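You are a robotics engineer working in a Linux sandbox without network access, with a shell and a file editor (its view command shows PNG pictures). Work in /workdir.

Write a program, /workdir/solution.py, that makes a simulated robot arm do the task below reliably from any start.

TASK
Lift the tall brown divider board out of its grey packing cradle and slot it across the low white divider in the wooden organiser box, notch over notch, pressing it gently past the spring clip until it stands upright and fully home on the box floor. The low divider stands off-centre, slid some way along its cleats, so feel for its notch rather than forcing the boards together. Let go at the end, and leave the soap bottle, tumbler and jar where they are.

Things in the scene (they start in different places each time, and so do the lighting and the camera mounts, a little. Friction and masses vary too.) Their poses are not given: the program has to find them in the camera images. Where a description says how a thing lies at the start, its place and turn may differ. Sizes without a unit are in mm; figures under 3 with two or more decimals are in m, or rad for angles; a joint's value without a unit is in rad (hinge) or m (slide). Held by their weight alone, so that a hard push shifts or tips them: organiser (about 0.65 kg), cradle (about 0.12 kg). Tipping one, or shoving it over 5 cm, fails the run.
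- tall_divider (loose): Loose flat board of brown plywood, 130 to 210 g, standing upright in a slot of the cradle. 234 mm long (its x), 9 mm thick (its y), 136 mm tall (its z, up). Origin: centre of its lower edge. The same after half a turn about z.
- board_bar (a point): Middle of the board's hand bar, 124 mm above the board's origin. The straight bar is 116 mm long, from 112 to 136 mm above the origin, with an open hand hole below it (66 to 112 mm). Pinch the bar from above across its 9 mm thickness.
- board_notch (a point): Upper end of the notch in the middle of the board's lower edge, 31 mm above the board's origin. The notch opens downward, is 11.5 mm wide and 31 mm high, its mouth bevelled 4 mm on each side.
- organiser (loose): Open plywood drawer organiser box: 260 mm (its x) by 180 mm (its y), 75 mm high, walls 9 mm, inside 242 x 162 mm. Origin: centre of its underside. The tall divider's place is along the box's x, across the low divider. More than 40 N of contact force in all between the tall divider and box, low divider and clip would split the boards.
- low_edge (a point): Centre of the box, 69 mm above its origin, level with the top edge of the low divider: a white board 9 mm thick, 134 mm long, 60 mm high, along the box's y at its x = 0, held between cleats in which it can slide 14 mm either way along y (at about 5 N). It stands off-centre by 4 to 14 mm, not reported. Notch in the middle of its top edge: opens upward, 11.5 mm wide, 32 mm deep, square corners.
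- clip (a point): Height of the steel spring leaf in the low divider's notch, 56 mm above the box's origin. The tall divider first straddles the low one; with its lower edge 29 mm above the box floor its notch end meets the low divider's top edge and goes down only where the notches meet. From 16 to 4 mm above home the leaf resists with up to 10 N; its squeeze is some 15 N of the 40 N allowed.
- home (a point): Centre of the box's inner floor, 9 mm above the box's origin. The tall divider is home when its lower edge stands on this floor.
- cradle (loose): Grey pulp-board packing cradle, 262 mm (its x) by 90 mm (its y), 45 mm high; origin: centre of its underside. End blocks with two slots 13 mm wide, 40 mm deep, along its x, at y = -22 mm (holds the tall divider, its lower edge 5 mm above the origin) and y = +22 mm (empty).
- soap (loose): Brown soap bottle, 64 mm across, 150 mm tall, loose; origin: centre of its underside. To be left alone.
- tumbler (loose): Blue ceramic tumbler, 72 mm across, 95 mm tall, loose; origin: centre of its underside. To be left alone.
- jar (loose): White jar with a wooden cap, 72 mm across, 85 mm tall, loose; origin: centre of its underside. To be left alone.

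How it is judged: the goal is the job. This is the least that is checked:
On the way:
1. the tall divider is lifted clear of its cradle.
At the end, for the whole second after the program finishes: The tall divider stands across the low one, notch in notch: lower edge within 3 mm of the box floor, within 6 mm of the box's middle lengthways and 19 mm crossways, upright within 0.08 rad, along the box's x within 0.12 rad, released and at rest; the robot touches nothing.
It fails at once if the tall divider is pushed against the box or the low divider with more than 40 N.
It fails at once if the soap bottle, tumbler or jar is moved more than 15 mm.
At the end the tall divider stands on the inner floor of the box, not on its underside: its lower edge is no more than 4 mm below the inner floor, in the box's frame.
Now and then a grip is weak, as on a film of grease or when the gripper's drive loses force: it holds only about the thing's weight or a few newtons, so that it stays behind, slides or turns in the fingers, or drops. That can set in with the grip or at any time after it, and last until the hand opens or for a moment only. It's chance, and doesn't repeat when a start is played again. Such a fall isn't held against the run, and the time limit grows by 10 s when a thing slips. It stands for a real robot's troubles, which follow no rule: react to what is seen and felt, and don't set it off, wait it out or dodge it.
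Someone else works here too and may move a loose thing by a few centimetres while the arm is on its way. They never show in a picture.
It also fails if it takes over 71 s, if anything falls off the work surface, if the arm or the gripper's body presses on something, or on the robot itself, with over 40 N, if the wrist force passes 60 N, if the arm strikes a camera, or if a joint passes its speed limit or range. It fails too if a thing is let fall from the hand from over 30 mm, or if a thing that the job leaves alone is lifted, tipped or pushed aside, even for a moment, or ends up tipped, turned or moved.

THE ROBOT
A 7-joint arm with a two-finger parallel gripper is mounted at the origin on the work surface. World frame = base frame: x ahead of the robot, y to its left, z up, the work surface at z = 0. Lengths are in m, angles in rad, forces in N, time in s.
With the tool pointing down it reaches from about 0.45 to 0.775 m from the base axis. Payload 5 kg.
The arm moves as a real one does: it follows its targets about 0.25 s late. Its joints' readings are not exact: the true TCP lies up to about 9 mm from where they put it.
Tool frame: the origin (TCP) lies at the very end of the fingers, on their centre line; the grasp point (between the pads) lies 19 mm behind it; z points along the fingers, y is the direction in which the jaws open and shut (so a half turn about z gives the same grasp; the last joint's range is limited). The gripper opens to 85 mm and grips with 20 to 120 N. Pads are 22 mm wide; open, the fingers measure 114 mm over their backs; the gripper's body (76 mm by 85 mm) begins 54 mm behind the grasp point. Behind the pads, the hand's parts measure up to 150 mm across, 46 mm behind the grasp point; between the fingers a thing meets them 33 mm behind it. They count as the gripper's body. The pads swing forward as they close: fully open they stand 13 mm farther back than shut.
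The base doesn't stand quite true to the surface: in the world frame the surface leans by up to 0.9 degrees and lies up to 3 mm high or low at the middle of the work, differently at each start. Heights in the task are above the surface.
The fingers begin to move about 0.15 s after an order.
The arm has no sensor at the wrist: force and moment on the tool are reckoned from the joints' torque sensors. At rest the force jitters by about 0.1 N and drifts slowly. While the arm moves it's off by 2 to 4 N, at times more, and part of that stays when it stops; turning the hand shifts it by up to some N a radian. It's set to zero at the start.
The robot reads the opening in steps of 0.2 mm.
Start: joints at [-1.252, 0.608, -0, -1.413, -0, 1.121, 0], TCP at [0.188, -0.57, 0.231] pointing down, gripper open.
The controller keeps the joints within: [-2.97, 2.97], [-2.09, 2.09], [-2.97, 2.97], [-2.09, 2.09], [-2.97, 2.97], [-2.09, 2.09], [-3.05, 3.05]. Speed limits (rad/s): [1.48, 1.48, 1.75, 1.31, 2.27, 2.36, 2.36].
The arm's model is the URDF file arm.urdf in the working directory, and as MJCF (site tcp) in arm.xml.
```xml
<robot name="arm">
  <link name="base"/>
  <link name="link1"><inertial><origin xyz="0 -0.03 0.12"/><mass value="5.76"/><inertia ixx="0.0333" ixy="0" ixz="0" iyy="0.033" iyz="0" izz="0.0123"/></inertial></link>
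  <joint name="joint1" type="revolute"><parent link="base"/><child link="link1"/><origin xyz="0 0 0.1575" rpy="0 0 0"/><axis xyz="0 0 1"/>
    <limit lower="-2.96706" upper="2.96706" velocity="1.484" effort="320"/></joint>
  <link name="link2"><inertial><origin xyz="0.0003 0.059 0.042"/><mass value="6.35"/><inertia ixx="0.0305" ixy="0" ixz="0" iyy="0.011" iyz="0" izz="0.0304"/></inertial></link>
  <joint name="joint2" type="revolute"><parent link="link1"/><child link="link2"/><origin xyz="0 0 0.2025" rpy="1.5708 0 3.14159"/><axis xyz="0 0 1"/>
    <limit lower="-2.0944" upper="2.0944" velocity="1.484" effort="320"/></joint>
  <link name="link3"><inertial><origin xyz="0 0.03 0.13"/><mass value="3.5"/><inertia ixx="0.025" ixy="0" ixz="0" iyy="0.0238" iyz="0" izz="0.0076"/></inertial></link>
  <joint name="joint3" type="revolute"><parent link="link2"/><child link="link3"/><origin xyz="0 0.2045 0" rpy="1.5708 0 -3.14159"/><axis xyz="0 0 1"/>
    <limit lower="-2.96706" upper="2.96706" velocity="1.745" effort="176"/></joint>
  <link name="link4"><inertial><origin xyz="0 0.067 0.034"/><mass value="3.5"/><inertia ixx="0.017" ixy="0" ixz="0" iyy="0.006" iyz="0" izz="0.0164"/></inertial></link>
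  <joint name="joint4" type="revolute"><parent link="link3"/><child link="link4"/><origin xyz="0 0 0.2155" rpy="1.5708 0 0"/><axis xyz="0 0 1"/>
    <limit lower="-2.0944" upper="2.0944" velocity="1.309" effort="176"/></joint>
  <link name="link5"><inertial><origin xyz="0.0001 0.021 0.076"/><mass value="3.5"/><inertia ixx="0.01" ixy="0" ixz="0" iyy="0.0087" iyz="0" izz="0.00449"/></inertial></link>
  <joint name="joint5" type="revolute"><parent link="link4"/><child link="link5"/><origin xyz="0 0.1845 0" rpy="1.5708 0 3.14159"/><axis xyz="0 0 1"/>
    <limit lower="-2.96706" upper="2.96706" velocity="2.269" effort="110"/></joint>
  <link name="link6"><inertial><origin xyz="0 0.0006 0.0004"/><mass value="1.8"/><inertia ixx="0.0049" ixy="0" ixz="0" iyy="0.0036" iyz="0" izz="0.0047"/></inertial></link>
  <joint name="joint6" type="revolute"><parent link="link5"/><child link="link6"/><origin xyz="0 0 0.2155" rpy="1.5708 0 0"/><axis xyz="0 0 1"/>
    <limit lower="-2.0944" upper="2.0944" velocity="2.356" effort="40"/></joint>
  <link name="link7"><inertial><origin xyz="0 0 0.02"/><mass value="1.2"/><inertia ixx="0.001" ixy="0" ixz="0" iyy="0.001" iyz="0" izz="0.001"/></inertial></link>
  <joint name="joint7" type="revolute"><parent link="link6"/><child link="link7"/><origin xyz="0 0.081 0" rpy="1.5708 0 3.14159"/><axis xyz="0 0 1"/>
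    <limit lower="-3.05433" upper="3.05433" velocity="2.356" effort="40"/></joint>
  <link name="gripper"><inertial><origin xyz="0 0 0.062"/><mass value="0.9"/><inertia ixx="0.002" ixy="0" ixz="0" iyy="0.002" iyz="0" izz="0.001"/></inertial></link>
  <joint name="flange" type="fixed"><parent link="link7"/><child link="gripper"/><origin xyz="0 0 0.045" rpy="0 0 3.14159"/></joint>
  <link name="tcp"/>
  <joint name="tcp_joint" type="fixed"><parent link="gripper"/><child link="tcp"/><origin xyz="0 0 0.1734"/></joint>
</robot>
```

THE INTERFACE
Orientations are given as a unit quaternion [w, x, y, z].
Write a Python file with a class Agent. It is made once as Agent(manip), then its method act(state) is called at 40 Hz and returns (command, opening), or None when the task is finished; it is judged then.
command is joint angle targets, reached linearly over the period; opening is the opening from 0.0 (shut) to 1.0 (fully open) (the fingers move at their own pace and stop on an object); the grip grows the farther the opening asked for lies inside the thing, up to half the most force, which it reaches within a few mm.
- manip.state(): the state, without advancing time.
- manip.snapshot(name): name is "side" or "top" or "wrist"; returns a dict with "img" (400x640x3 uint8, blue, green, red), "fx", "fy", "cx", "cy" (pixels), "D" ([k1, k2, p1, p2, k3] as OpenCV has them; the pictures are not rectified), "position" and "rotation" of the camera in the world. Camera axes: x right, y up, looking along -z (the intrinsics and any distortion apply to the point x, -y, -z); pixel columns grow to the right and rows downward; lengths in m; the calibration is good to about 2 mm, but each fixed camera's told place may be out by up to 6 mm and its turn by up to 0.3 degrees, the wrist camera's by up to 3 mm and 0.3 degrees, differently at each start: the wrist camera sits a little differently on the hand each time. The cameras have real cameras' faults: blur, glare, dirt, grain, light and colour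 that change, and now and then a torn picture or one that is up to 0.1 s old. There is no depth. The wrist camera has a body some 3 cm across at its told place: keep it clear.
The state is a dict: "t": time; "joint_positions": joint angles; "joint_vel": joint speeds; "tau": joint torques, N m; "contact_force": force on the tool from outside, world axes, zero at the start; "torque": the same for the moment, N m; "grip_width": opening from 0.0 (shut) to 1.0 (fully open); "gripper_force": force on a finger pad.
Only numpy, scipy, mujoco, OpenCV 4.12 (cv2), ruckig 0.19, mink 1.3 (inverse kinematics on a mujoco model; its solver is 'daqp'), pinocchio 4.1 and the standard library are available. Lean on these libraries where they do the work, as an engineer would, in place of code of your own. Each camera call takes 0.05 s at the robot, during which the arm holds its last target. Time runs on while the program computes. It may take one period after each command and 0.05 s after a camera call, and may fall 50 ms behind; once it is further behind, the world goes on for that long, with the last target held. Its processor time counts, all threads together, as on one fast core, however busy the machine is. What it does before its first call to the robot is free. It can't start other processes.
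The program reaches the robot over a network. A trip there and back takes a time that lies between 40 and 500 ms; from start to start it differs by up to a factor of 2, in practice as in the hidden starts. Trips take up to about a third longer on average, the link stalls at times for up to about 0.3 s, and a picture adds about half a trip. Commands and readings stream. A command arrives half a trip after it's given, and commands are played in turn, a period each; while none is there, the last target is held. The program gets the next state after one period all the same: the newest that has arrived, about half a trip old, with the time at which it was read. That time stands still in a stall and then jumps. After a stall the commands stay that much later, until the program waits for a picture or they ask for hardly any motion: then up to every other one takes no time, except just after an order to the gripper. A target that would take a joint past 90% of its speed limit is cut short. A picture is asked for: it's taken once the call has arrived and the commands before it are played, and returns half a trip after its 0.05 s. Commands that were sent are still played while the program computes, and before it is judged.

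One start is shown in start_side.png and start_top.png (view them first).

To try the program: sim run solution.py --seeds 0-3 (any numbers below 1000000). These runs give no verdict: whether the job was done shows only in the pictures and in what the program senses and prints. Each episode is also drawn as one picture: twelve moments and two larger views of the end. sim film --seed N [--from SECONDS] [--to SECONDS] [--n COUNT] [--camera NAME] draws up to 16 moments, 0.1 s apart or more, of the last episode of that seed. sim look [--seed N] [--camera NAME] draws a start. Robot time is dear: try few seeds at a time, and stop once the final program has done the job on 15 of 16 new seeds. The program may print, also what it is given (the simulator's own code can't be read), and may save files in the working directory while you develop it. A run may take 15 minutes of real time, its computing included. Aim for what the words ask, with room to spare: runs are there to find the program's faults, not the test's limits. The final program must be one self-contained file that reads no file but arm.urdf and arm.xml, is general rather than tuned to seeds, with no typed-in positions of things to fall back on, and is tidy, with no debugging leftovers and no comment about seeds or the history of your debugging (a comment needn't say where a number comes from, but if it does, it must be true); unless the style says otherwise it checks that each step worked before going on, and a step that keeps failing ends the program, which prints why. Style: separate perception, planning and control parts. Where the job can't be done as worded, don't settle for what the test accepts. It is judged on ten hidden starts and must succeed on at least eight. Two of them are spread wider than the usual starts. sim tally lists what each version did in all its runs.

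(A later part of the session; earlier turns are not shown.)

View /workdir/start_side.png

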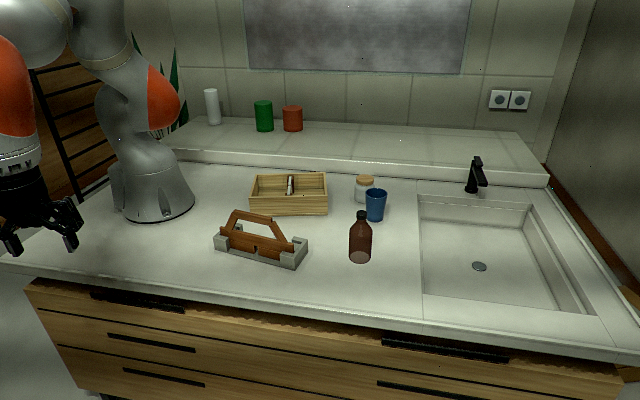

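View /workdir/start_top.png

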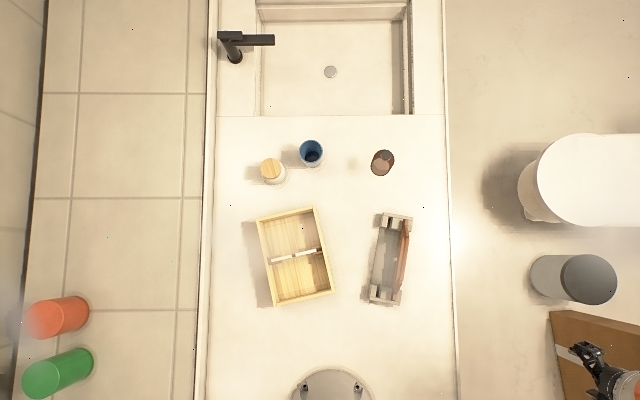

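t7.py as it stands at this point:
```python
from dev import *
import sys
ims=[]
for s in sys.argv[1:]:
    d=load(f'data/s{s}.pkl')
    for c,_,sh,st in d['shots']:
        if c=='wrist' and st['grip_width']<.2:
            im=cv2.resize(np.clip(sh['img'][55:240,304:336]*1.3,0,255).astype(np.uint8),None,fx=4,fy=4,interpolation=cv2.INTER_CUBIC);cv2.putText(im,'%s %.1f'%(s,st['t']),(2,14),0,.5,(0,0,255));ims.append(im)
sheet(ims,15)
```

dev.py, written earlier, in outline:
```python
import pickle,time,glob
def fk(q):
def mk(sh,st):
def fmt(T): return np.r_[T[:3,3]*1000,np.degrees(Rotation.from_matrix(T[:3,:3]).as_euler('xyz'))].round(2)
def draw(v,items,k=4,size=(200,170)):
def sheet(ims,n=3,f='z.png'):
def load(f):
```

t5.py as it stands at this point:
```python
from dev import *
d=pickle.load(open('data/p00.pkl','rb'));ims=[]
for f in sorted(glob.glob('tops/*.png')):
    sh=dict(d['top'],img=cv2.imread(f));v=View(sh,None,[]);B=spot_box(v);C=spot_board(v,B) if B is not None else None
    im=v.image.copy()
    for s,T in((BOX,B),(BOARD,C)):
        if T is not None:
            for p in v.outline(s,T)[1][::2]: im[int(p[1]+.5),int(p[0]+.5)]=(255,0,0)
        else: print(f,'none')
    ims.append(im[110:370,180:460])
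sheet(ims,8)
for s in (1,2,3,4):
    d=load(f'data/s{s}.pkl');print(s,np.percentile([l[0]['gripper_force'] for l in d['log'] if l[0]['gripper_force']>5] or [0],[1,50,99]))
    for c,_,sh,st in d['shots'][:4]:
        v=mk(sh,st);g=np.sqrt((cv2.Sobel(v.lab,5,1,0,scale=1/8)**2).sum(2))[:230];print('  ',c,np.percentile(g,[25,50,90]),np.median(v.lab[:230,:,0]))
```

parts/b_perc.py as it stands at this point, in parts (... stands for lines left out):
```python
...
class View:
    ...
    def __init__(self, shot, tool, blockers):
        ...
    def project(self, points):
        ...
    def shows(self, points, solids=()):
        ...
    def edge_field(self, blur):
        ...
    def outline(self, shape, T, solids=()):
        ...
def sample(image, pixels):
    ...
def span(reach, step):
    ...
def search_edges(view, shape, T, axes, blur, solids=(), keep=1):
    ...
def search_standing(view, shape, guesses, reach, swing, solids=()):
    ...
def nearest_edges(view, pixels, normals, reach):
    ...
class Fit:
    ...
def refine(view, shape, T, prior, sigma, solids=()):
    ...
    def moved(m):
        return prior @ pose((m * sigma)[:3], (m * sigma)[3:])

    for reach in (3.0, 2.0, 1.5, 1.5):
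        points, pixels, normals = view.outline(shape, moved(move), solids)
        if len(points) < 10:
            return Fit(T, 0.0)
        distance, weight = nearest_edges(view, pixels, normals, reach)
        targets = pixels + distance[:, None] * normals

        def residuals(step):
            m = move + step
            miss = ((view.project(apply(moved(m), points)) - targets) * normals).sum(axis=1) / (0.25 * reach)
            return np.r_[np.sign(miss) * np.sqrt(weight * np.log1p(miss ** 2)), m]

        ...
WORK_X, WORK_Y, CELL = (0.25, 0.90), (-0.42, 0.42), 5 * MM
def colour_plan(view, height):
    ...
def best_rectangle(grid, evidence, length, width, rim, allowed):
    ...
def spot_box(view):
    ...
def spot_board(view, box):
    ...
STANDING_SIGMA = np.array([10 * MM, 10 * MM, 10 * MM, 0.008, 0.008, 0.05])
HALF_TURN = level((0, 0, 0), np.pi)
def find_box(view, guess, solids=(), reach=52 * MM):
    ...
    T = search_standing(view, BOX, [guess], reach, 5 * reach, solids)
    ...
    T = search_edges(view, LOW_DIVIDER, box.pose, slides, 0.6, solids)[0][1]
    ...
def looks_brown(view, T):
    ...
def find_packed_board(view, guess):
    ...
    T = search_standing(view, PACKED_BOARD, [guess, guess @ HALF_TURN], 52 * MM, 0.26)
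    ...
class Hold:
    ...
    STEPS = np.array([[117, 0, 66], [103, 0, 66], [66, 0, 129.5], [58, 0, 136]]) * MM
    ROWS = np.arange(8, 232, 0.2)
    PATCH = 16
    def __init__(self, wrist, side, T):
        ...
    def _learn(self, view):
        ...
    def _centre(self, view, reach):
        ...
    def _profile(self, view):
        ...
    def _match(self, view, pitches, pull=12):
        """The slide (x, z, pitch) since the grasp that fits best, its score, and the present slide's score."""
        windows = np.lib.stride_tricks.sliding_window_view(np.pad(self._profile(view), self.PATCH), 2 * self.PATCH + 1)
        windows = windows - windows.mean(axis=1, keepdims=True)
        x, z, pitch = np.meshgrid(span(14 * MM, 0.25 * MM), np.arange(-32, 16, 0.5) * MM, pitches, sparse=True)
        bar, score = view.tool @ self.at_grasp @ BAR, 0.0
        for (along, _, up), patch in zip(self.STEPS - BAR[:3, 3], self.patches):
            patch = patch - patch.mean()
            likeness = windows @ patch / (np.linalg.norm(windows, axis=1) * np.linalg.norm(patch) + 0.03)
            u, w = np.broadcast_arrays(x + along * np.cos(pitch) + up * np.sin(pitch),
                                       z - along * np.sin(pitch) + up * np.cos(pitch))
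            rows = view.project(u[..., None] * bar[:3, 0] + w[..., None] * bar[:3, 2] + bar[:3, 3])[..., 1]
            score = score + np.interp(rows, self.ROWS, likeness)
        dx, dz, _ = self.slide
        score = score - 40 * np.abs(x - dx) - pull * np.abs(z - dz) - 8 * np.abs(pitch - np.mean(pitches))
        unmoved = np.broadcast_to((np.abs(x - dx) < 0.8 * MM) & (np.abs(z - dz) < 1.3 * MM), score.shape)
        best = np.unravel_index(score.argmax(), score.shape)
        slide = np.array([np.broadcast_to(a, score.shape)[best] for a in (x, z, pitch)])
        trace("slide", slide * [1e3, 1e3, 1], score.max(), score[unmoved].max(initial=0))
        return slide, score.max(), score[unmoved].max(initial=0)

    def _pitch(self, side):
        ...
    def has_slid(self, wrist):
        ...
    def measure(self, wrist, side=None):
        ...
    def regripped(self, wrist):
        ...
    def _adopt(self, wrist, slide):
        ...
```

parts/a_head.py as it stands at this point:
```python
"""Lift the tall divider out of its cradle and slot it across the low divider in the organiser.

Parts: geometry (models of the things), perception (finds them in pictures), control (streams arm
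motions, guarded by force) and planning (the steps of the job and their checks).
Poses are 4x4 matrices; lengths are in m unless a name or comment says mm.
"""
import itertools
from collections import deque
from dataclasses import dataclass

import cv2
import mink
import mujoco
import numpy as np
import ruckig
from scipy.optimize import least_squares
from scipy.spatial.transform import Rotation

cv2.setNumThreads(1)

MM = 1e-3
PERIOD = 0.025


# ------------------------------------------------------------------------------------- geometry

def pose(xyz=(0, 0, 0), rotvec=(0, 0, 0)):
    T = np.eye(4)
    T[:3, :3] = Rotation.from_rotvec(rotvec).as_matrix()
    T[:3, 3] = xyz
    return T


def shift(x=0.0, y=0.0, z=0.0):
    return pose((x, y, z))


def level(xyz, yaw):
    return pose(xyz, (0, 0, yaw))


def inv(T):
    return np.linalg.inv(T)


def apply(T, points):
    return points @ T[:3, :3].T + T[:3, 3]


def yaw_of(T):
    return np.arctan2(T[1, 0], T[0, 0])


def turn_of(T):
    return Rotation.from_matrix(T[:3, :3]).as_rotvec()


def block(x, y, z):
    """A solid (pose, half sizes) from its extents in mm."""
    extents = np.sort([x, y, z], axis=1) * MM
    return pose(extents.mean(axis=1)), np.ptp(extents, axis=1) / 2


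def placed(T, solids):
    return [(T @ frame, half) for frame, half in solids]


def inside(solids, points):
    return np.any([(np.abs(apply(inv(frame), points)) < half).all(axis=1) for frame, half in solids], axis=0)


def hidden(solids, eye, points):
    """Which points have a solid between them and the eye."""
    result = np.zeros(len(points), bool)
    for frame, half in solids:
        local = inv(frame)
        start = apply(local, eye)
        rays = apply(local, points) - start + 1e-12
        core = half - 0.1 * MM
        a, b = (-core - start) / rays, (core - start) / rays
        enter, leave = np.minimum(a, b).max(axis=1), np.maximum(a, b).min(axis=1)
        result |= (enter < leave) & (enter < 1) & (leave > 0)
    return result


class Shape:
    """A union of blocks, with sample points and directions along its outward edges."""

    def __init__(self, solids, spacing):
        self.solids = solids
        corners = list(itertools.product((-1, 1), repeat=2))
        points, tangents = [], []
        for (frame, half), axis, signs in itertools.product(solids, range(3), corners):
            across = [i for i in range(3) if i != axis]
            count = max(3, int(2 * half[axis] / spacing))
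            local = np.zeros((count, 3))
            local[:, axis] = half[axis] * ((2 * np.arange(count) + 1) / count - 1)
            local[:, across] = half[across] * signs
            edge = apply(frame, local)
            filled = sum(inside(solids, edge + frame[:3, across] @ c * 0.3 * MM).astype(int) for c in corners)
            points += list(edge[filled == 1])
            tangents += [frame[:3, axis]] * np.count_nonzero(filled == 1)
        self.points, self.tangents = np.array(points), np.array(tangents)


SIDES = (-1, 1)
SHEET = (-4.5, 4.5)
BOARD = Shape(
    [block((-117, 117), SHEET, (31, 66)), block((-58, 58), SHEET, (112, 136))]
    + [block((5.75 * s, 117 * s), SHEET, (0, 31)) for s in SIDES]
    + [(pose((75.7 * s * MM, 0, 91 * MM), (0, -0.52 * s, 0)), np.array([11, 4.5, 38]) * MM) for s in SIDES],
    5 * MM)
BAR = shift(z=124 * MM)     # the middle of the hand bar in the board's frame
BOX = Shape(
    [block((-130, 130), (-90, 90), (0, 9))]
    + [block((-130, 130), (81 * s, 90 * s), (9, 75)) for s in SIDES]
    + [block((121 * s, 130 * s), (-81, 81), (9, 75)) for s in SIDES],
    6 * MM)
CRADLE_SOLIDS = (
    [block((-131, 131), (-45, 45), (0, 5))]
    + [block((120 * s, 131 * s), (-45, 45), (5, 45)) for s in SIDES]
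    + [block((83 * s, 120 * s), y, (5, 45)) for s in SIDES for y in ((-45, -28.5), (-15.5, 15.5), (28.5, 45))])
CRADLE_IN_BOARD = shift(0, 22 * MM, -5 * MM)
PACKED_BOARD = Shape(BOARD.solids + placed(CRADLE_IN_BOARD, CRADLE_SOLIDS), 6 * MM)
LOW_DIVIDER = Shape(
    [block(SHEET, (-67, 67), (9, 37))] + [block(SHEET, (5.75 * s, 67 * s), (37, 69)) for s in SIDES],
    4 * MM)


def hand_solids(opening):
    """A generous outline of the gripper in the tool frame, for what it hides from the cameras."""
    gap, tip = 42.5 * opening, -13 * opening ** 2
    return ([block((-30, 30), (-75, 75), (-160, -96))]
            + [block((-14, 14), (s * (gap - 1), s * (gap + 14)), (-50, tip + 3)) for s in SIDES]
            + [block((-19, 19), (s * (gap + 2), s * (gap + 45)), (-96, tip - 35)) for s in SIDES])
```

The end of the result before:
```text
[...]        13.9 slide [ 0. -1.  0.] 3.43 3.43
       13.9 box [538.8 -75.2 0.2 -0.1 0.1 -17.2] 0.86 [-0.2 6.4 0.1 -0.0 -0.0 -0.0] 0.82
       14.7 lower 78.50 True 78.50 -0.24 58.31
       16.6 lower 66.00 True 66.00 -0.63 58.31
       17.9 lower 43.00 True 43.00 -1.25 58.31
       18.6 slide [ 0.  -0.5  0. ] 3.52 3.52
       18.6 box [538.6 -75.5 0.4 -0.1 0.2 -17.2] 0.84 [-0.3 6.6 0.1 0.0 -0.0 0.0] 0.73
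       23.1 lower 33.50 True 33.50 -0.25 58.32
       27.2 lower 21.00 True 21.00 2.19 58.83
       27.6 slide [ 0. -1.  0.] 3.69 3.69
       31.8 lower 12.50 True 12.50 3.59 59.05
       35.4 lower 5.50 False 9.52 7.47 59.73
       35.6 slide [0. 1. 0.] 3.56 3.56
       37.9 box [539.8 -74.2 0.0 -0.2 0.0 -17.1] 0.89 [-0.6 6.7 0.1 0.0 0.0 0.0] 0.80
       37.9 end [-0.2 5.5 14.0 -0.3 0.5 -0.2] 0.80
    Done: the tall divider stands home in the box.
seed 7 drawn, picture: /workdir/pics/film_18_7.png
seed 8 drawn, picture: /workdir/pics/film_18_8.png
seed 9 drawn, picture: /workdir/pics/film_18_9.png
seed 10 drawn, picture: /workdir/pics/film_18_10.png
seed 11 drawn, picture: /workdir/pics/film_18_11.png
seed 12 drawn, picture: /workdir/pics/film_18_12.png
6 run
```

```bash
cd /workdir; wc -l parts/*; grep -n "^def \|^class " parts/b_perc.py; python t7.py 10 8; cp z.png za.png; python -c "
from dev import *
d=load('data/s11.pkl');sheet([s[2]['img'] for s in d['shots']],2)"
```

View /workdir/z.png

View /workdir/za.png

```text
  137 parts/a_head.py
  321 parts/b_perc.py
  140 parts/c_ctrl.py
  295 parts/d_plan.py
   50 parts/x_exp.py
   26 parts/z_rec.py
  969 total
3:class View:
59:def sample(image, pixels):
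64:def span(reach, step):
69:def search_edges(view, shape, T, axes, blur, solids=(), keep=1):
92:def search_standing(view, shape, guesses, reach, swing, solids=()):
100:def nearest_edges(view, pixels, normals, reach):
117:class Fit:
122:def refine(view, shape, T, prior, sigma, solids=()):
149:def colour_plan(view, height):
158:def best_rectangle(grid, evidence, length, width, rim, allowed):
173:def spot_box(view):
180:def spot_board(view, box):
192:def find_box(view, guess, solids=(), reach=52 * MM):
204:def looks_brown(view, T):
215:def find_packed_board(view, guess):
225:class Hold:
```

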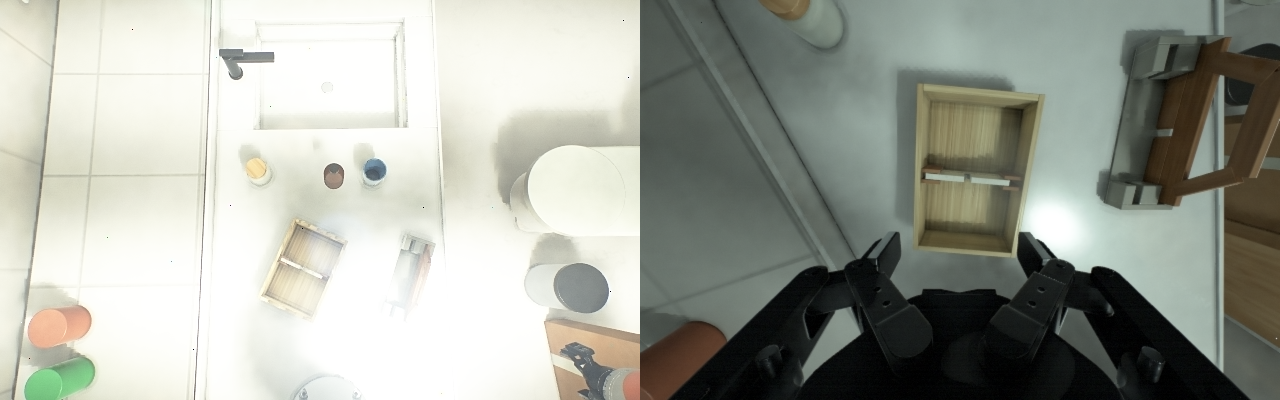

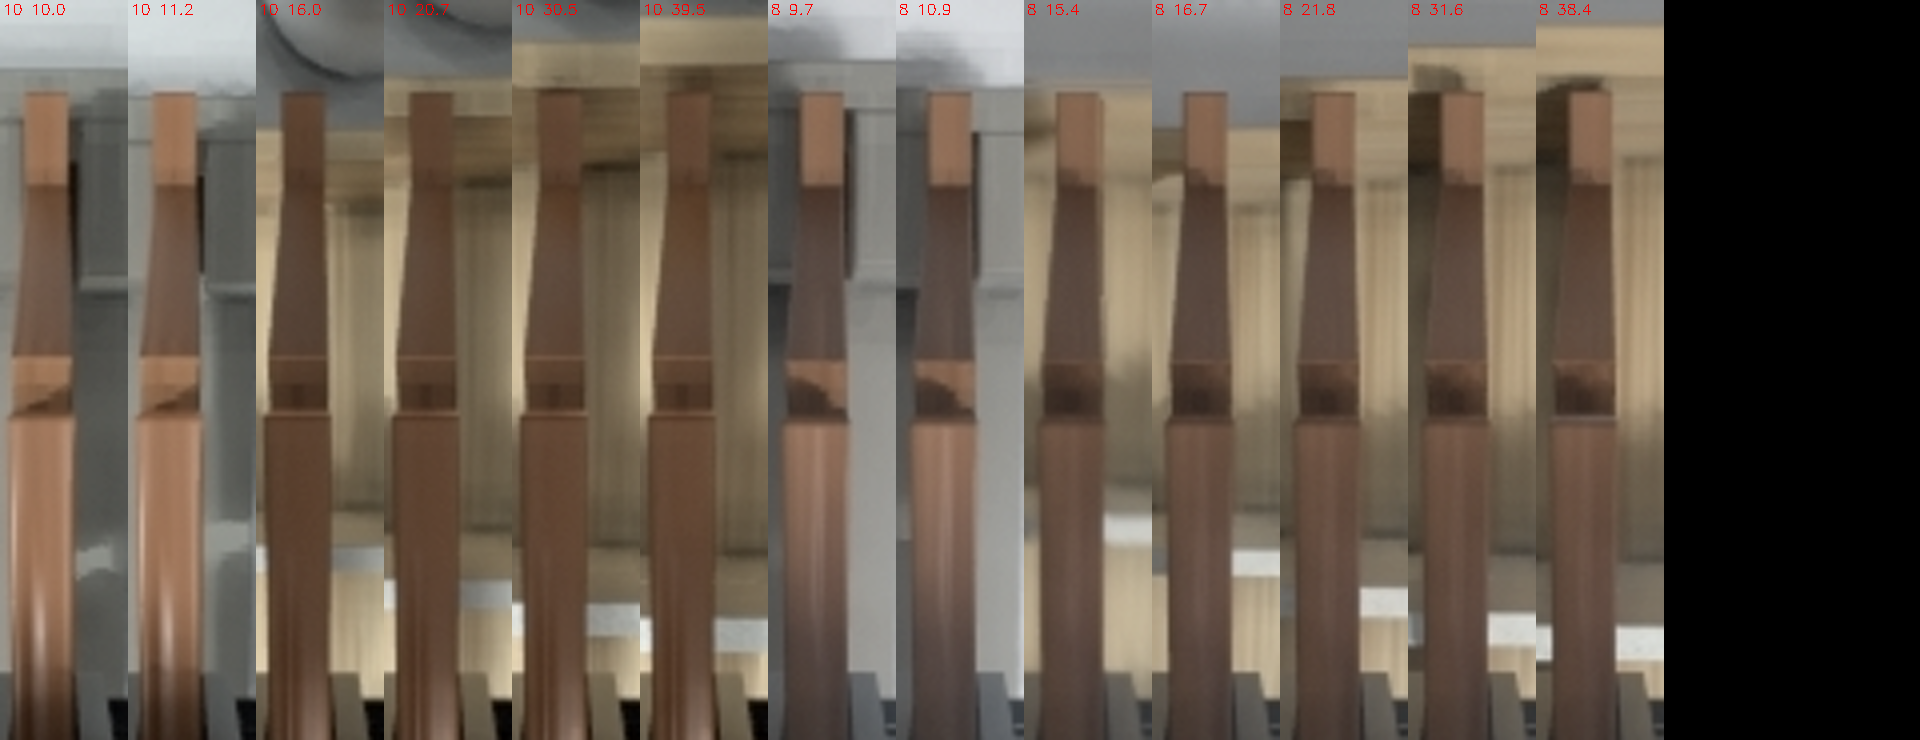

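```bash
cd /workdir; cat > t5.py <<'E'
from dev import *
d=pickle.load(open('data/p00.pkl','rb'));R=[]
for f in sorted(glob.glob('tops/*.png')):
    sh=dict(d['top'],img=cv2.imread(f));v=View(sh,None,[]);B=spot_box(v);C=spot_board(v,B)
    R.append([[np.hypot(*T[:2,3]),*T[:2,3],yaw_of(T)] for T in (B,C)])
R=np.array(R);print(np.sort(R[:,0,0]),np.sort(R[:,1,0]),R.min(0),R.max(0),sep='\n')
for s in (1,2,3,4,5,6,7,8,9,10,12):
    L=load(f'data/s{s}.pkl')['log'];Q=np.array([l[1] for l in L]);print(s,Q.min(0).round(2),Q.max(0).round(2))
E
python t5.py
```

```text
[0.4319 0.4477 0.4487 0.4507 0.4544 0.4596 0.4665 0.4681 0.4778 0.4835 0.4852 0.4968 0.5131 0.5148 0.5218 0.522  0.522  0.5292 0.5328 0.5364 0.5385 0.5404 0.5571 0.5581
 0.5584 0.5599 0.5629 0.57   0.5756 0.5852 0.5917 0.5954 0.6041 0.6053 0.6113 0.6193 0.6293 0.6405 0.6549 0.69  ]
[0.4314 0.4342 0.4378 0.4512 0.4604 0.4698 0.4732 0.4764 0.4767 0.4887 0.497  0.4996 0.504  0.506  0.5076 0.5121 0.5206 0.5214 0.5373 0.5374 0.5535 0.5574 0.564  0.5724
 0.5788 0.5831 0.5884 0.5898 0.5955 0.5971 0.6002 0.6058 0.609  0.6186 0.6188 0.6234 0.6239 0.6319 0.6382 0.6676]
[[ 0.4319  0.405  -0.245  -0.4363]
 [ 0.4314  0.42   -0.255  -0.4363]]
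[[0.69   0.645  0.205  0.4363]
 [0.6676 0.64   0.215  0.4363]]
1 [-1.25  0.22 -0.   -2.   -0.01  0.66 -0.56] [ 0.46  0.61  0.   -1.41  0.01  1.12  0.55]
2 [-1.25  0.3  -0.   -1.87 -0.    0.69  0.  ] [ 0.36  0.67  0.   -1.41  0.02  1.13  0.71]
3 [-1.25  0.42 -0.   -1.7  -0.    0.77 -0.45] [ 0.1   0.68  0.   -1.41  0.01  1.13  0.41]
4 [-1.25  0.43 -0.   -1.71 -0.    0.78 -0.  ] [ 0.28  0.79  0.   -1.35  0.    1.21  0.65]
5 [-1.25  0.11 -0.   -2.07 -0.    0.61 -0.34] [ 0.38  0.61  0.   -1.41  0.02  1.12  0.81]
6 [-1.25  0.33 -0.   -1.81 -0.01  0.78 -0.22] [ 0.34  0.64  0.   -1.41  0.    1.16  0.46]
7 [-1.25  0.23 -0.   -1.99 -0.    0.64 -0.24] [ 0.08  0.7   0.   -1.41  0.02  1.15 -0.  ]
8 [-1.25  0.23 -0.   -1.95 -0.02  0.7  -0.4 ] [ 0.38  0.61  0.   -1.41  0.01  1.12  0.13]
9 [-1.25  0.27 -0.   -1.96 -0.01  0.68 -0.74] [ 0.37  0.72  0.   -1.41  0.    1.19  0.02]
10 [-1.25  0.33 -0.   -1.86 -0.    0.71 -0.82] [ 0.35  0.88  0.   -1.13  0.01  1.3   0.7 ]
12 [-1.25  0.4  -0.   -1.69 -0.    0.77  0.  ] [ 0.42  0.68  0.   -1.41  0.01  1.13  0.77]
```

```bash
cd /workdir; python - <<'E'
b=open('parts/b_perc.py').read()
i=b.index('def search_edges');j=b.index('def search_standing')
b=b[:i]+'''def balance(normals):
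    """Weights, 1 on average, that let edges of either direction count about equally however few they are."""
    upright = np.abs(normals[:, 0]) > np.abs(normals[:, 1])
    weights = 1 / (np.where(upright, upright.sum(), (~upright).sum()) + 20)
    return weights / weights.mean()


def edge_scores(view, shape, T, offsets, turns, blur, solids=()):
    """How well the shape's edges match the picture, from 0 to 1, for each turn and offset from T."""
    points, _, normals = view.outline(shape, T, solids)
    if len(points) < 10:
        return np.zeros((len(turns), len(offsets)))
    pick = np.unique(np.linspace(0, len(points) - 1, 160).astype(int))
    points, (nx, ny) = points[pick], normals[pick].T
    wanted = np.stack([nx * nx - ny * ny, 2 * nx * ny], axis=1) * balance(normals[pick])[:, None] / len(pick)
    steps = (offsets @ T[:3, :3].T)[:, None]
    pixels = (view.project(apply(T @ pose(rotvec=turn), points) + steps) for turn in turns)
    return np.array([np.einsum("opc,pc->o", sample(view.edge_field(blur), p), wanted) for p in pixels])


def search_edges(view, shape, T, axes, blur, solids=(), keep=1):
    """The `keep` best distinct (score, pose) on a grid of moves (x, y, z, rx, ry, rz) from T."""
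    offsets, turns = (np.array(list(itertools.product(*a)), float) for a in (axes[:3], axes[3:]))
    scores = edge_scores(view, shape, T, offsets, turns, blur, solids)
    found = []
    for _ in range(keep):
        turn, offset = np.unravel_index(scores.argmax(), scores.shape)
        found.append((scores[turn, offset], T @ pose(offsets[offset], turns[turn])))
        scores[:, np.linalg.norm(offsets - offsets[offset], axis=1) < 7 * MM] = -np.inf
    return found


'''+b[j:]
b=b.replace("        targets = pixels + distance[:, None] * normals\n","        targets, say = pixels + distance[:, None] * normals, weight * balance(normals)\n").replace("np.sqrt(weight * np.log1p","np.sqrt(say * np.log1p")
b=b.replace('''class Hold:''','''def find_slotted_board(view, box, low):
    """The board's pose if it stands in the low divider's notch, however deep, or None."""
    solids = placed(box, BOX.solids)
    axes = [span(3 * MM, MM), span(3 * MM, MM), span(16 * MM, 2 * MM), span(0.12, 0.015), [0], span(0.02, 0.02)]
    T = search_edges(view, BOARD, low @ shift(z=21 * MM), axes, 0.7, solids)[0][1]
    fit = refine(view, BOARD, T, T, np.array([3 * MM, 3 * MM, 5 * MM, 0.03, 0.005, 0.03]), solids)
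    trace("slotted", inv(box) @ fit.pose, fit.support)
    return fit.pose if fit.support > 0.4 and looks_brown(view, fit.pose) else None


class Hold:''')
b=b.replace('''        dx, dz, _ = self.slide
''','''        dx, dz, _ = self.slide
        sinkings = (z.ravel() - dz)[:, None] * [0, 0, 1]
        score = score + 3 * edge_scores(view, BOARD, view.tool @ self.pose, sinkings, [(0, 0, 0)], 0.8).reshape(z.shape)
''')
open('parts/b_perc.py','w').write(b)
a=open('parts/a_head.py').read()
a=a.replace("count = max(3,","count = max(6,")
open('parts/a_head.py','w').write(a)
E
cat > t9.py <<'E'
from dev import *
import re
for s in (1,2,3,5,6,7,8,9,10,12):
    d=load(f'data/s{s}.pkl');W=[mk(sh,st) for c,_,sh,st in d['shots'] if c=='wrist'];print('seed',s)
    n=[x for x in d['note'] if ' box ' in x][-1];p=np.array(re.search(r'\[(.*?)\]',n)[1].split(),float);B=level((p[0]/1e3,p[1]/1e3,0),np.radians(p[5]))
    n=[x for x in d['note'] if ' packed ' in x][-1];p=np.array(re.search(r'\[(.*?)\]',n)[1].split(),float);C=level((p[0]/1e3,p[1]/1e3,.005),np.radians(p[5]))
    b,l=find_box(W[-1],B,placed(B@shift(0,.01,.009),BOARD.solids),.012);t=time.process_time();find_slotted_board(W[-1],b,l);print(time.process_time()-t)
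    b,l=find_box(W[0],B);print('empty',find_slotted_board(W[0],b,l) is None)
    find_packed_board(W[1],C);find_packed_board(W[2],C)
E
python t9.py | grep -v '^red'
```

```text
seed 1
box [490.26 -65.1   -0.95   0.42   1.16  22.6 ] 0.9040067791938782 [ 0.21 11.49  0.02  0.    0.02 -0.01] 0.7850195169448853
slotted [ 0.39 11.85 27.24  0.49  0.02 -0.57] 0.5480924248695374
0.2462838140000001
box [490.64 -65.76  -1.34   0.39   1.1   22.63] 0.8695837259292603 [-0.15 12.03  0.05 -0.01  0.01  0.  ] 0.8331292271614075
slotted [-0.8  14.76 36.34 -6.66 -0.1   2.15] 0.17142027616500854
empty True
packed [393.86 183.7    6.87  -0.38   0.46  -5.19] 0.6048307418823242 [393.51 183.37   7.33  -1.11   0.59  -5.63] 0.5319253206253052
packed [392.63 182.98   9.48  -0.35   0.86  -5.29] 0.6203740239143372 [392.35 182.92   7.3   -0.39   0.96  -5.19] 0.7115408778190613
seed 2
box [456.97 143.51  -2.62   0.32   0.11 -21.76] 0.8591553568840027 [-0.18 10.59  0.04 -0.    0.03 -0.03] 0.8603581190109253
slotted [ 0.52  7.34 25.66 -0.96  0.35  0.31] 0.8064407110214233
0.20851367099999996
box [439.39 151.37  -2.89   0.27   0.29 -21.7 ] 0.7809317111968994 [-0.13 10.77  0.05 -0.01  0.02 -0.01] 0.8517169952392578
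slotted [-4.37  6.52  3.21 -0.44  0.1   0.94] 0.3286609947681427
empty True
packed [528.02 -91.62   0.56  -0.12   0.68 -23.62] 0.6129246354103088 [528.14 -91.8   -0.19  -0.11   0.44 -23.52] 0.7684414982795715
packed [528.38 -91.75   0.57   0.35   0.35 -23.54] 0.6773520112037659 [528.5  -91.99   0.16   0.26   0.24 -23.49] 0.9084677696228027
seed 3
box [ 514.7  -170.05   -6.23   -0.07   -0.36    3.64] 0.8904749751091003 [-0.56  9.83  0.2   0.01  0.01  0.01] 0.7605284452438354
slotted [ 0.23 10.14 26.27  0.83  0.55 -0.25] 0.5247767567634583
0.20995791200000014
box [ 514.68 -169.62   -6.21    0.18   -0.31    3.62] 0.8174128532409668 [-0.18  9.83  0.13  0.    0.01  0.01] 0.7778094410896301
slotted [ 1.55 11.62 32.08 -3.56 -0.67  0.47] 0.23117540776729584
empty True
packed [542.39  53.49   2.14   0.19  -0.72 -18.17] 0.6490475535392761 [542.29  52.94   2.2   -0.07  -0.77 -18.12] 0.8084394931793213
packed [541.78  53.03   3.05   0.31  -0.03 -18.03] 0.6126202344894409 [540.67  53.31   1.92   0.27  -0.2  -18.03] 0.8687081336975098
seed 5
box [ 370.66 -208.47   -7.64    0.65    0.4   -11.88] 0.9412935972213745 [-0.17 13.41  0.08  0.   -0.01  0.01] 0.8503379225730896
slotted [ 0.99 12.68 26.29  0.04  0.39 -0.4 ] 0.6737127304077148
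0.21155534399999976
box [ 370.26 -208.69   -7.54    0.67    0.43  -11.78] 0.9152445197105408 [-0.07 13.54  0.03  0.01  0.01  0.  ] 0.8683564066886902
slotted [ 1.82 10.34 20.24 -6.93  0.43 -1.2 ] 0.31818047165870667
empty True
packed [392.43 146.79   4.5    0.28   0.67 -24.18] 0.6595016121864319 [393.2  146.11   2.36   0.18   0.56 -24.26] 0.761532723903656
packed [392.88 146.32   9.67   0.5   -0.62 -23.95] 0.5182433724403381 [393.61 147.19   8.86   0.9   -0.79 -24.24] 0.7076817154884338
seed 6
box [480.49 158.15   3.61  -0.35   0.94  -6.9 ] 0.9135061502456665 [-0.43 13.23  0.07 -0.01 -0.02 -0.  ] 0.8189308643341064
slotted [ 0.1  13.21 30.73  0.24 -0.17 -0.13] 0.5618464350700378
0.23332716899999983
box [480.15 157.71   3.51  -0.05   0.8   -6.91] 0.8888869285583496 [-0.06 13.49  0.01 -0.    0.02 -0.  ] 0.7884202003479004
slotted [-2.37 14.87 12.38 -7.    0.44 -1.16] 0.24363505840301514
empty True
packed [ 485.9  -199.59    9.37    0.16    0.47   -9.33] 0.6728747487068176 [ 485.   -200.71    9.25   -0.35    0.71   -9.45] 0.6986342668533325
packed [ 484.52 -199.98   13.51    0.15    0.06   -9.18] 0.5392882227897644 [ 484.23 -199.96   11.73    0.14    0.13   -9.3 ] 0.680401623249054
seed 7
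box [ 509.75 -219.29   -3.84    0.58    0.64  -14.59] 0.8688471913337708 [-0.24  8.16  0.14  0.01 -0.01  0.01] 0.8398973941802979
slotted [ 0.26  8.47 25.82  0.5   0.43 -0.11] 0.5999179482460022
0.240531807
box [ 509.74 -218.94   -4.59    0.67    0.45  -14.51] 0.8995524048805237 [-0.37  8.19  0.14  0.    0.02  0.01] 0.8427934050559998
slotted [ 2.06 13.33 19.66  0.95  0.17  1.21] 0.3728022873401642
empty True
packed [442.82  33.49   4.78   0.56   0.3   16.2 ] 0.7134203314781189 [443.13  34.07   4.12   0.77   0.18  16.14] 0.8273571729660034
packed [441.71  32.27   8.89   0.3    0.5   16.16] 0.7535334229469299 [441.33  32.91   6.86   0.61   0.51  16.13] 0.9024490118026733
seed 8
box [445.62 178.74  -2.22  -0.04   0.7   14.25] 0.8425933718681335 [-0.    6.13  0.13  0.    0.01  0.01] 0.8668921589851379
slotted [ 1.36  4.74 28.5  -0.41 -0.33  0.2 ] 0.5441511869430542
0.2467887649999998
box [436.67 164.86  -2.22  -0.2    0.75  14.18] 0.9097753763198853 [-0.05  6.15  0.09  0.    0.01  0.02] 0.8871610164642334
slotted [-5.35  4.74  7.59 -0.42 -0.11 -1.85] 0.38967856764793396
empty True
packed [ 429.19 -228.92    3.36   -0.2     0.72   -7.37] 0.7172558903694153 [ 429.29 -229.3     3.11   -0.38    0.62   -7.45] 0.8550456762313843
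packed [ 429.9  -228.8     3.88   -0.13    0.45   -7.38] 0.6942320466041565 [ 430.04 -230.16    3.15   -0.68    0.29   -7.2 ] 0.8605127334594727
seed 9
box [ 398.37 -221.82    0.53    0.02    0.68   13.69] 0.9673497080802917 [ 0.35 12.01  0.   -0.01  0.03 -0.01] 0.7873489260673523
slotted [ 0.61 10.48 24.82 -0.46  0.39 -0.  ] 0.6473467946052551
0.21734423000000014
box [ 418.19 -212.22    0.28   -0.      0.78   13.65] 0.9453100562095642 [-0.12 11.95 -0.05  0.    0.01  0.03] 0.7927305102348328
slotted [-0.11 16.76 33.25 -1.11 -1.01  0.35] 0.26140323281288147
empty True
packed [529.43 193.97   3.87  -0.37   0.51  21.03] 0.7057891488075256 [529.73 193.73   4.11  -0.55   0.42  21.06] 0.8354106545448303
packed [527.82 193.02   6.5   -0.3    0.27  20.95] 0.5680026412010193 [527.82 194.01   5.83   0.05   0.09  20.81] 0.6218492388725281
seed 10
box [614.71 211.26  -1.69   0.07   0.83 -18.52] 0.9236040115356445 [-0.04 11.61  0.08 -0.02  0.02 -0.06] 0.892833411693573
slotted [ 0.33 11.57 26.44  0.3   0.11 -0.45] 0.6615206003189087
0.2214075159999993
box [614.91 211.59  -1.74   0.16   0.65 -18.53] 0.9337307214736938 [ 0.01 11.46  0.04  0.    0.02  0.  ] 0.8920229077339172
slotted [ 1.57 10.84 18.9   0.18  0.79  0.6 ] 0.20137634873390198
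empty True
packed [ 429.42 -224.76    4.07    0.69    1.06   17.13] 0.764122724533081 [ 430.73 -224.55    2.98    0.61    0.54   17.02] 0.9084275364875793
packed [ 432.85 -226.42   13.28   -0.4     0.33   17.24] 0.47410252690315247 [ 432.54 -224.9    12.89    0.45    0.23   17.8 ] 0.6118351817131042
seed 12
box [539.83 -74.16   0.01  -0.18  -0.03 -17.11] 0.8853639364242554 [-0.54  6.73  0.17 -0.01  0.    0.01] 0.8298520445823669
slotted [ 0.46  5.61 26.89 -0.32  0.45 -0.15] 0.665294349193573
0.26394809399999986
box [538.68 -75.22  -0.34  -0.23  -0.05 -17.19] 0.8587834239006042 [-0.25  6.91  0.17  0.   -0.02  0.01] 0.8220499157905579
slotted [ 3.52  6.65 13.39 -0.48  0.04  0.01] 0.24004952609539032
empty True
packed [496.82 219.33   2.09  -0.09   0.3  -20.48] 0.7379951477050781 [496.8  217.84   2.01  -0.77   0.11 -20.47] 0.8792762160301208
packed [496.16 218.66   5.92  -0.32   0.57 -20.45] 0.7209638357162476 [496.57 217.83   5.6   -0.58   0.28 -20.36] 0.7941816449165344
```

```bash
cd /workdir; python - <<'E'
b=open('parts/b_perc.py').read()
b=b.replace("        targets, say = pixels + distance[:, None] * normals, weight * balance(normals)\n","        targets = pixels + distance[:, None] * normals\n").replace("np.sqrt(say * np.log1p","np.sqrt(weight * np.log1p")
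i=b.index('def balance');j=b.index('def edge_scores');b=b[:i]+b[j:]
b=b.replace("""    wanted = np.stack([nx * nx - ny * ny, 2 * nx * ny], axis=1) * balance(normals[pick])[:, None] / len(pick)
""","""    upright = np.abs(nx) > np.abs(ny)       # edges of either direction count about equally, however few they are
    weights = 1 / (np.where(upright, upright.sum(), (~upright).sum()) + 20)
    wanted = np.stack([nx * nx - ny * ny, 2 * nx * ny], axis=1) * (weights / weights.sum())[:, None]
""")
i=b.index('def find_slotted_board');j=b.index('class Hold:')
b=b[:i]+'''def find_slotted_board(wrist, side, box, low):
    """The board's pose if it stands in the low divider's notch, however deep, or None.

    The wrist camera shows from above where it stands and how it leans; the side camera shows its height.
    """
    def from_above(T, reach):
        solids = placed(box, BOX.solids)
        T = search_edges(wrist, BOARD, T, [[0], span(reach, MM), [0], span(0.15, 0.01), [0], [0]], 0.7, solids)[0][1]
        return refine(wrist, BOARD, T, T, np.array([2 * MM, 2 * MM, 0.1 * MM, 0.02, 0.003, 0.03]), solids)

    board = from_above(low @ shift(z=12 * MM), 4 * MM).pose
    T = search_edges(side, BOX, box, [span(24 * MM, 1.5 * MM)] * 2 + [[0]] * 4, 0.8)[0][1]
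    box_seen = refine(side, BOX, T, T, np.array([5 * MM, 5 * MM, 3 * MM, 0.005, 0.005, 0.01]))
    solids, relative = placed(box_seen.pose, BOX.solids), box_seen.pose @ inv(box)
    axes = [span(3 * MM, 1.5 * MM), [0], np.arange(-8, 30) * MM, [0], [0], [0]]
    T = search_edges(side, BOARD, relative @ board, axes, 0.6, solids)[0][1]
    height = refine(side, BOARD, T, T, np.array([2 * MM, 0.1 * MM, 2 * MM, 1e-3, 0.01, 0.01]), solids)
    if min(box_seen.support, height.support) > 0.35:
        board = board @ shift(z=(inv(relative @ board) @ height.pose)[2, 3])
    fit = from_above(board, 2 * MM)
    trace("slotted", inv(box) @ fit.pose, fit.support, box_seen.support, height.support)
    return fit.pose if fit.support > 0.45 and looks_brown(wrist, fit.pose) else None


'''+b[j:]
open('parts/b_perc.py','w').write(b)
a=open('parts/a_head.py').read()
a=a.replace("count = max(6,","count = max(3,")
open('parts/a_head.py','w').write(a)
t=open('t9.py').read()
t=t.replace("print('seed',s)","S=mk(*d['shots'][-1][2:]);print('seed',s)").replace("board(W[-1],b,l)","board(W[-1],S,b,l)").replace("board(W[0],b,l)","board(W[0],S,b,l)")
t+='''d=load('data/s4.pkl');V=[mk(*s[2:]) for s in d['shots']];b,l=find_box(V[10],level((.575,.149,0),-.38));find_slotted_board(V[10],V[11],b,l)
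'''
open('t9.py','w').write(t)
E
python t9.py | grep -v '^box'
```

```text
seed 1
slotted [-0.52 10.35  9.34 -0.36  0.17 -0.01] 0.7948302626609802 0.9095613956451416 0.7205303907394409
red 17.801636
0.09197869700000005
slotted [ 3.12 19.67 -1.5  -7.2   0.06 -0.16] 0.1956249624490738 0.9041077494621277 0.8095640540122986
empty True
packed [393.88 183.72   6.97  -0.4    0.44  -5.18] 0.6358216404914856 [393.57 183.3    7.56  -1.17   0.52  -5.63] 0.5332315564155579
red 12.98587
packed [391.86 183.26   7.78  -0.25   1.21  -5.23] 0.6694414019584656 [392.17 182.93   6.73  -0.38   1.07  -5.16] 0.7498467564582825
red 12.461594
seed 2
slotted [-0.24  8.65  9.41 -0.39  0.26 -0.15] 0.7432084083557129 0.693446934223175 0.7090305089950562
red 19.041748
0.08535695899999984
slotted [-0.85  4.39 10.83 -1.12  0.15  2.21] 0.29912662506103516 0.6921753287315369 0.7299990057945251
empty True
packed [527.95 -91.7    2.02  -0.16   0.37 -23.58] 0.6141355633735657 [528.31 -91.78   0.98  -0.05   0.39 -23.49] 0.77947998046875
red 14.552734
packed [527.41 -91.49   3.23   0.25   0.84 -23.56] 0.7228463292121887 [527.53 -91.7    2.14   0.22   0.72 -23.46] 0.8800902366638184
red 15.421356
seed 3
slotted [ 0.19  8.48  9.27 -0.03  0.22 -0.04] 0.8107990622520447 0.8366879224777222 0.7529569864273071
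red 14.488831
0.08910344200000031
slotted [-2.   12.82  1.8  -6.78  0.08  0.77] 0.19458068907260895 0.8382131457328796 0.7550478577613831
empty True
packed [542.31  53.53   2.28   0.18  -0.67 -18.15] 0.6635611653327942 [542.18  53.     2.2   -0.06  -0.72 -18.11] 0.8242666721343994
red 14.058777
packed [541.79  53.04   2.87   0.32  -0.01 -18.01] 0.6413915157318115 [540.73  53.28   1.37   0.26  -0.11 -18.03] 0.87717205286026
red 13.619232
seed 5
slotted [ 1.16 12.29  9.89 -0.17  0.1  -0.23] 0.7371832728385925 0.7616272568702698 0.6964192390441895
red 15.876221
0.08222743499999963
slotted [-1.18 12.38  1.54 -8.49 -0.2  -1.57] 0.30261409282684326 0.7604376077651978 0.5529607534408569
empty True
packed [392.37 146.82   4.92   0.28   0.56 -24.19] 0.6738756895065308 [392.64 146.29   5.36   0.08   0.5  -24.28] 0.7331225872039795
red 12.971924
packed [390.97 147.13   5.99   0.39   1.29 -24.15] 0.6758590936660767 [392.58 147.09   5.17   0.64   1.19 -24.19] 0.8034839034080505
red 9.443573
seed 6
slotted [-1.57 12.46  8.91 -0.03  0.17 -0.01] 0.811309278011322 0.7467923760414124 0.7101380825042725
red 13.206055
0.09381627900000034
slotted [-1.19 12.96  3.78 -8.54 -0.04 -1.24] 0.20888261497020721 0.739916980266571 0.7834024429321289
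empty True
packed [ 485.9  -199.6     9.44    0.17    0.45   -9.32] 0.6868377327919006 [ 485.17 -200.68    9.18   -0.32    0.58   -9.47] 0.7104425430297852
red 8.063293
packed [ 486.23 -200.19    7.97    0.19    0.24   -9.37] 0.7157488465309143 [ 485.35 -200.16    7.1     0.18    0.3    -9.25] 0.7750898599624634
red 9.805145
seed 7
slotted [ 0.75  7.57  9.2  -0.04 -0.06 -0.06] 0.8103433847427368 0.8221091628074646 0.7492009997367859
red 16.673584
0.09418761900000039
slotted [ 0.81 14.31  5.34  1.17  0.07  0.77] 0.2915576100349426 0.8196284174919128 0.7449690699577332
empty True
packed [442.28  33.28   6.01   0.54   0.7   16.22] 0.7363148331642151 [442.42  33.89   5.48   0.78   0.63  16.14] 0.8327476978302002
red 17.000977
packed [442.42  32.84   6.32   0.46   0.08  16.15] 0.799111545085907 [442.1   33.07   5.05   0.59   0.14  16.16] 0.9151195883750916
red 20.107407
seed 8
slotted [ 1.22  4.44  8.47 -0.5   0.22  0.21] 0.8465092778205872 0.7608164548873901 0.8522624373435974
red 14.894531
0.0892494629999998
slotted [-5.31  5.71  8.52 -0.06 -0.06 -2.01] 0.3775678873062134 0.7635385990142822 0.8776373863220215
empty True
packed [ 429.14 -228.94    3.67   -0.22    0.7    -7.37] 0.7356724143028259 [ 429.22 -229.28    3.13   -0.37    0.64   -7.45] 0.861648440361023
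red 14.820099
packed [ 428.07 -228.69    6.87   -0.22    1.29   -7.4 ] 0.6857911944389343 [ 428.11 -230.04    5.38   -0.74    1.17   -7.2 ] 0.8012480139732361
red 11.837555
seed 9
slotted [ 0.59 11.15  9.03 -0.03  0.19  0.03] 0.8452835083007812 0.860315203666687 0.6776328086853027
red 14.5625
0.08905412300000037
slotted [-0.33 23.51  3.    2.67  0.17  0.93] 0.43245837092399597 0.8602690100669861 0.6820266246795654
empty True
packed [529.33 193.9    3.96  -0.4    0.52  21.05] 0.7367461323738098 [529.67 193.46   3.42  -0.65   0.5   21.05] 0.8550817370414734
red 10.154419
packed [528.25 193.36   4.73  -0.26   0.99  21.  ] 0.6201167702674866 [527.97 193.9    3.12  -0.03   0.96  20.87] 0.7664419412612915
red 8.130249
seed 10
slotted [-0.53 10.52  8.8  -0.14  0.19 -0.  ] 0.8876078128814697 0.6875889301300049 0.703652560710907
red 20.764648
0.08639031999999958
slotted [-1.    9.96  1.48 -0.84  0.17  0.38] 0.19624686241149902 0.7056456804275513 0.731418251991272
empty True
packed [ 429.26 -224.83    4.19    0.68    1.06   17.11] 0.771760106086731 [ 430.3  -224.72    3.18    0.58    0.88   17.02] 0.9326223134994507
red 21.620972
packed [ 429.24 -225.05    3.75    0.74    0.42   17.13] 0.7621062994003296 [ 430.97 -224.4     2.77    0.76    0.4    17.04] 0.91109699010849
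red 16.068634
seed 12
slotted [ 0.87  5.4   8.61 -0.4   0.02 -0.19] 0.8061208724975586 0.7616568803787231 0.6311737895011902
red 15.200623
0.09616377100000051
slotted [-0.14  4.61  7.38  6.31  0.1  -0.46] 0.16822952032089233 0.7550703287124634 0.6309869289398193
empty True
packed [496.74 219.24   2.28  -0.15   0.31 -20.47] 0.769500732421875 [496.5  217.85   1.68  -0.82   0.24 -20.49] 0.9034586548805237
red 15.927002
packed [496.2  218.71   5.52  -0.3    0.54 -20.49] 0.7202287316322327 [495.57 218.76   3.31  -0.41   0.69 -20.6 ] 0.8493348956108093
red 15.14032
slotted [-0.09 10.83 14.02 -0.28  0.25  0.43] 0.7370521426200867 0.7246552109718323 0.6696774959564209
red 18.518097
```

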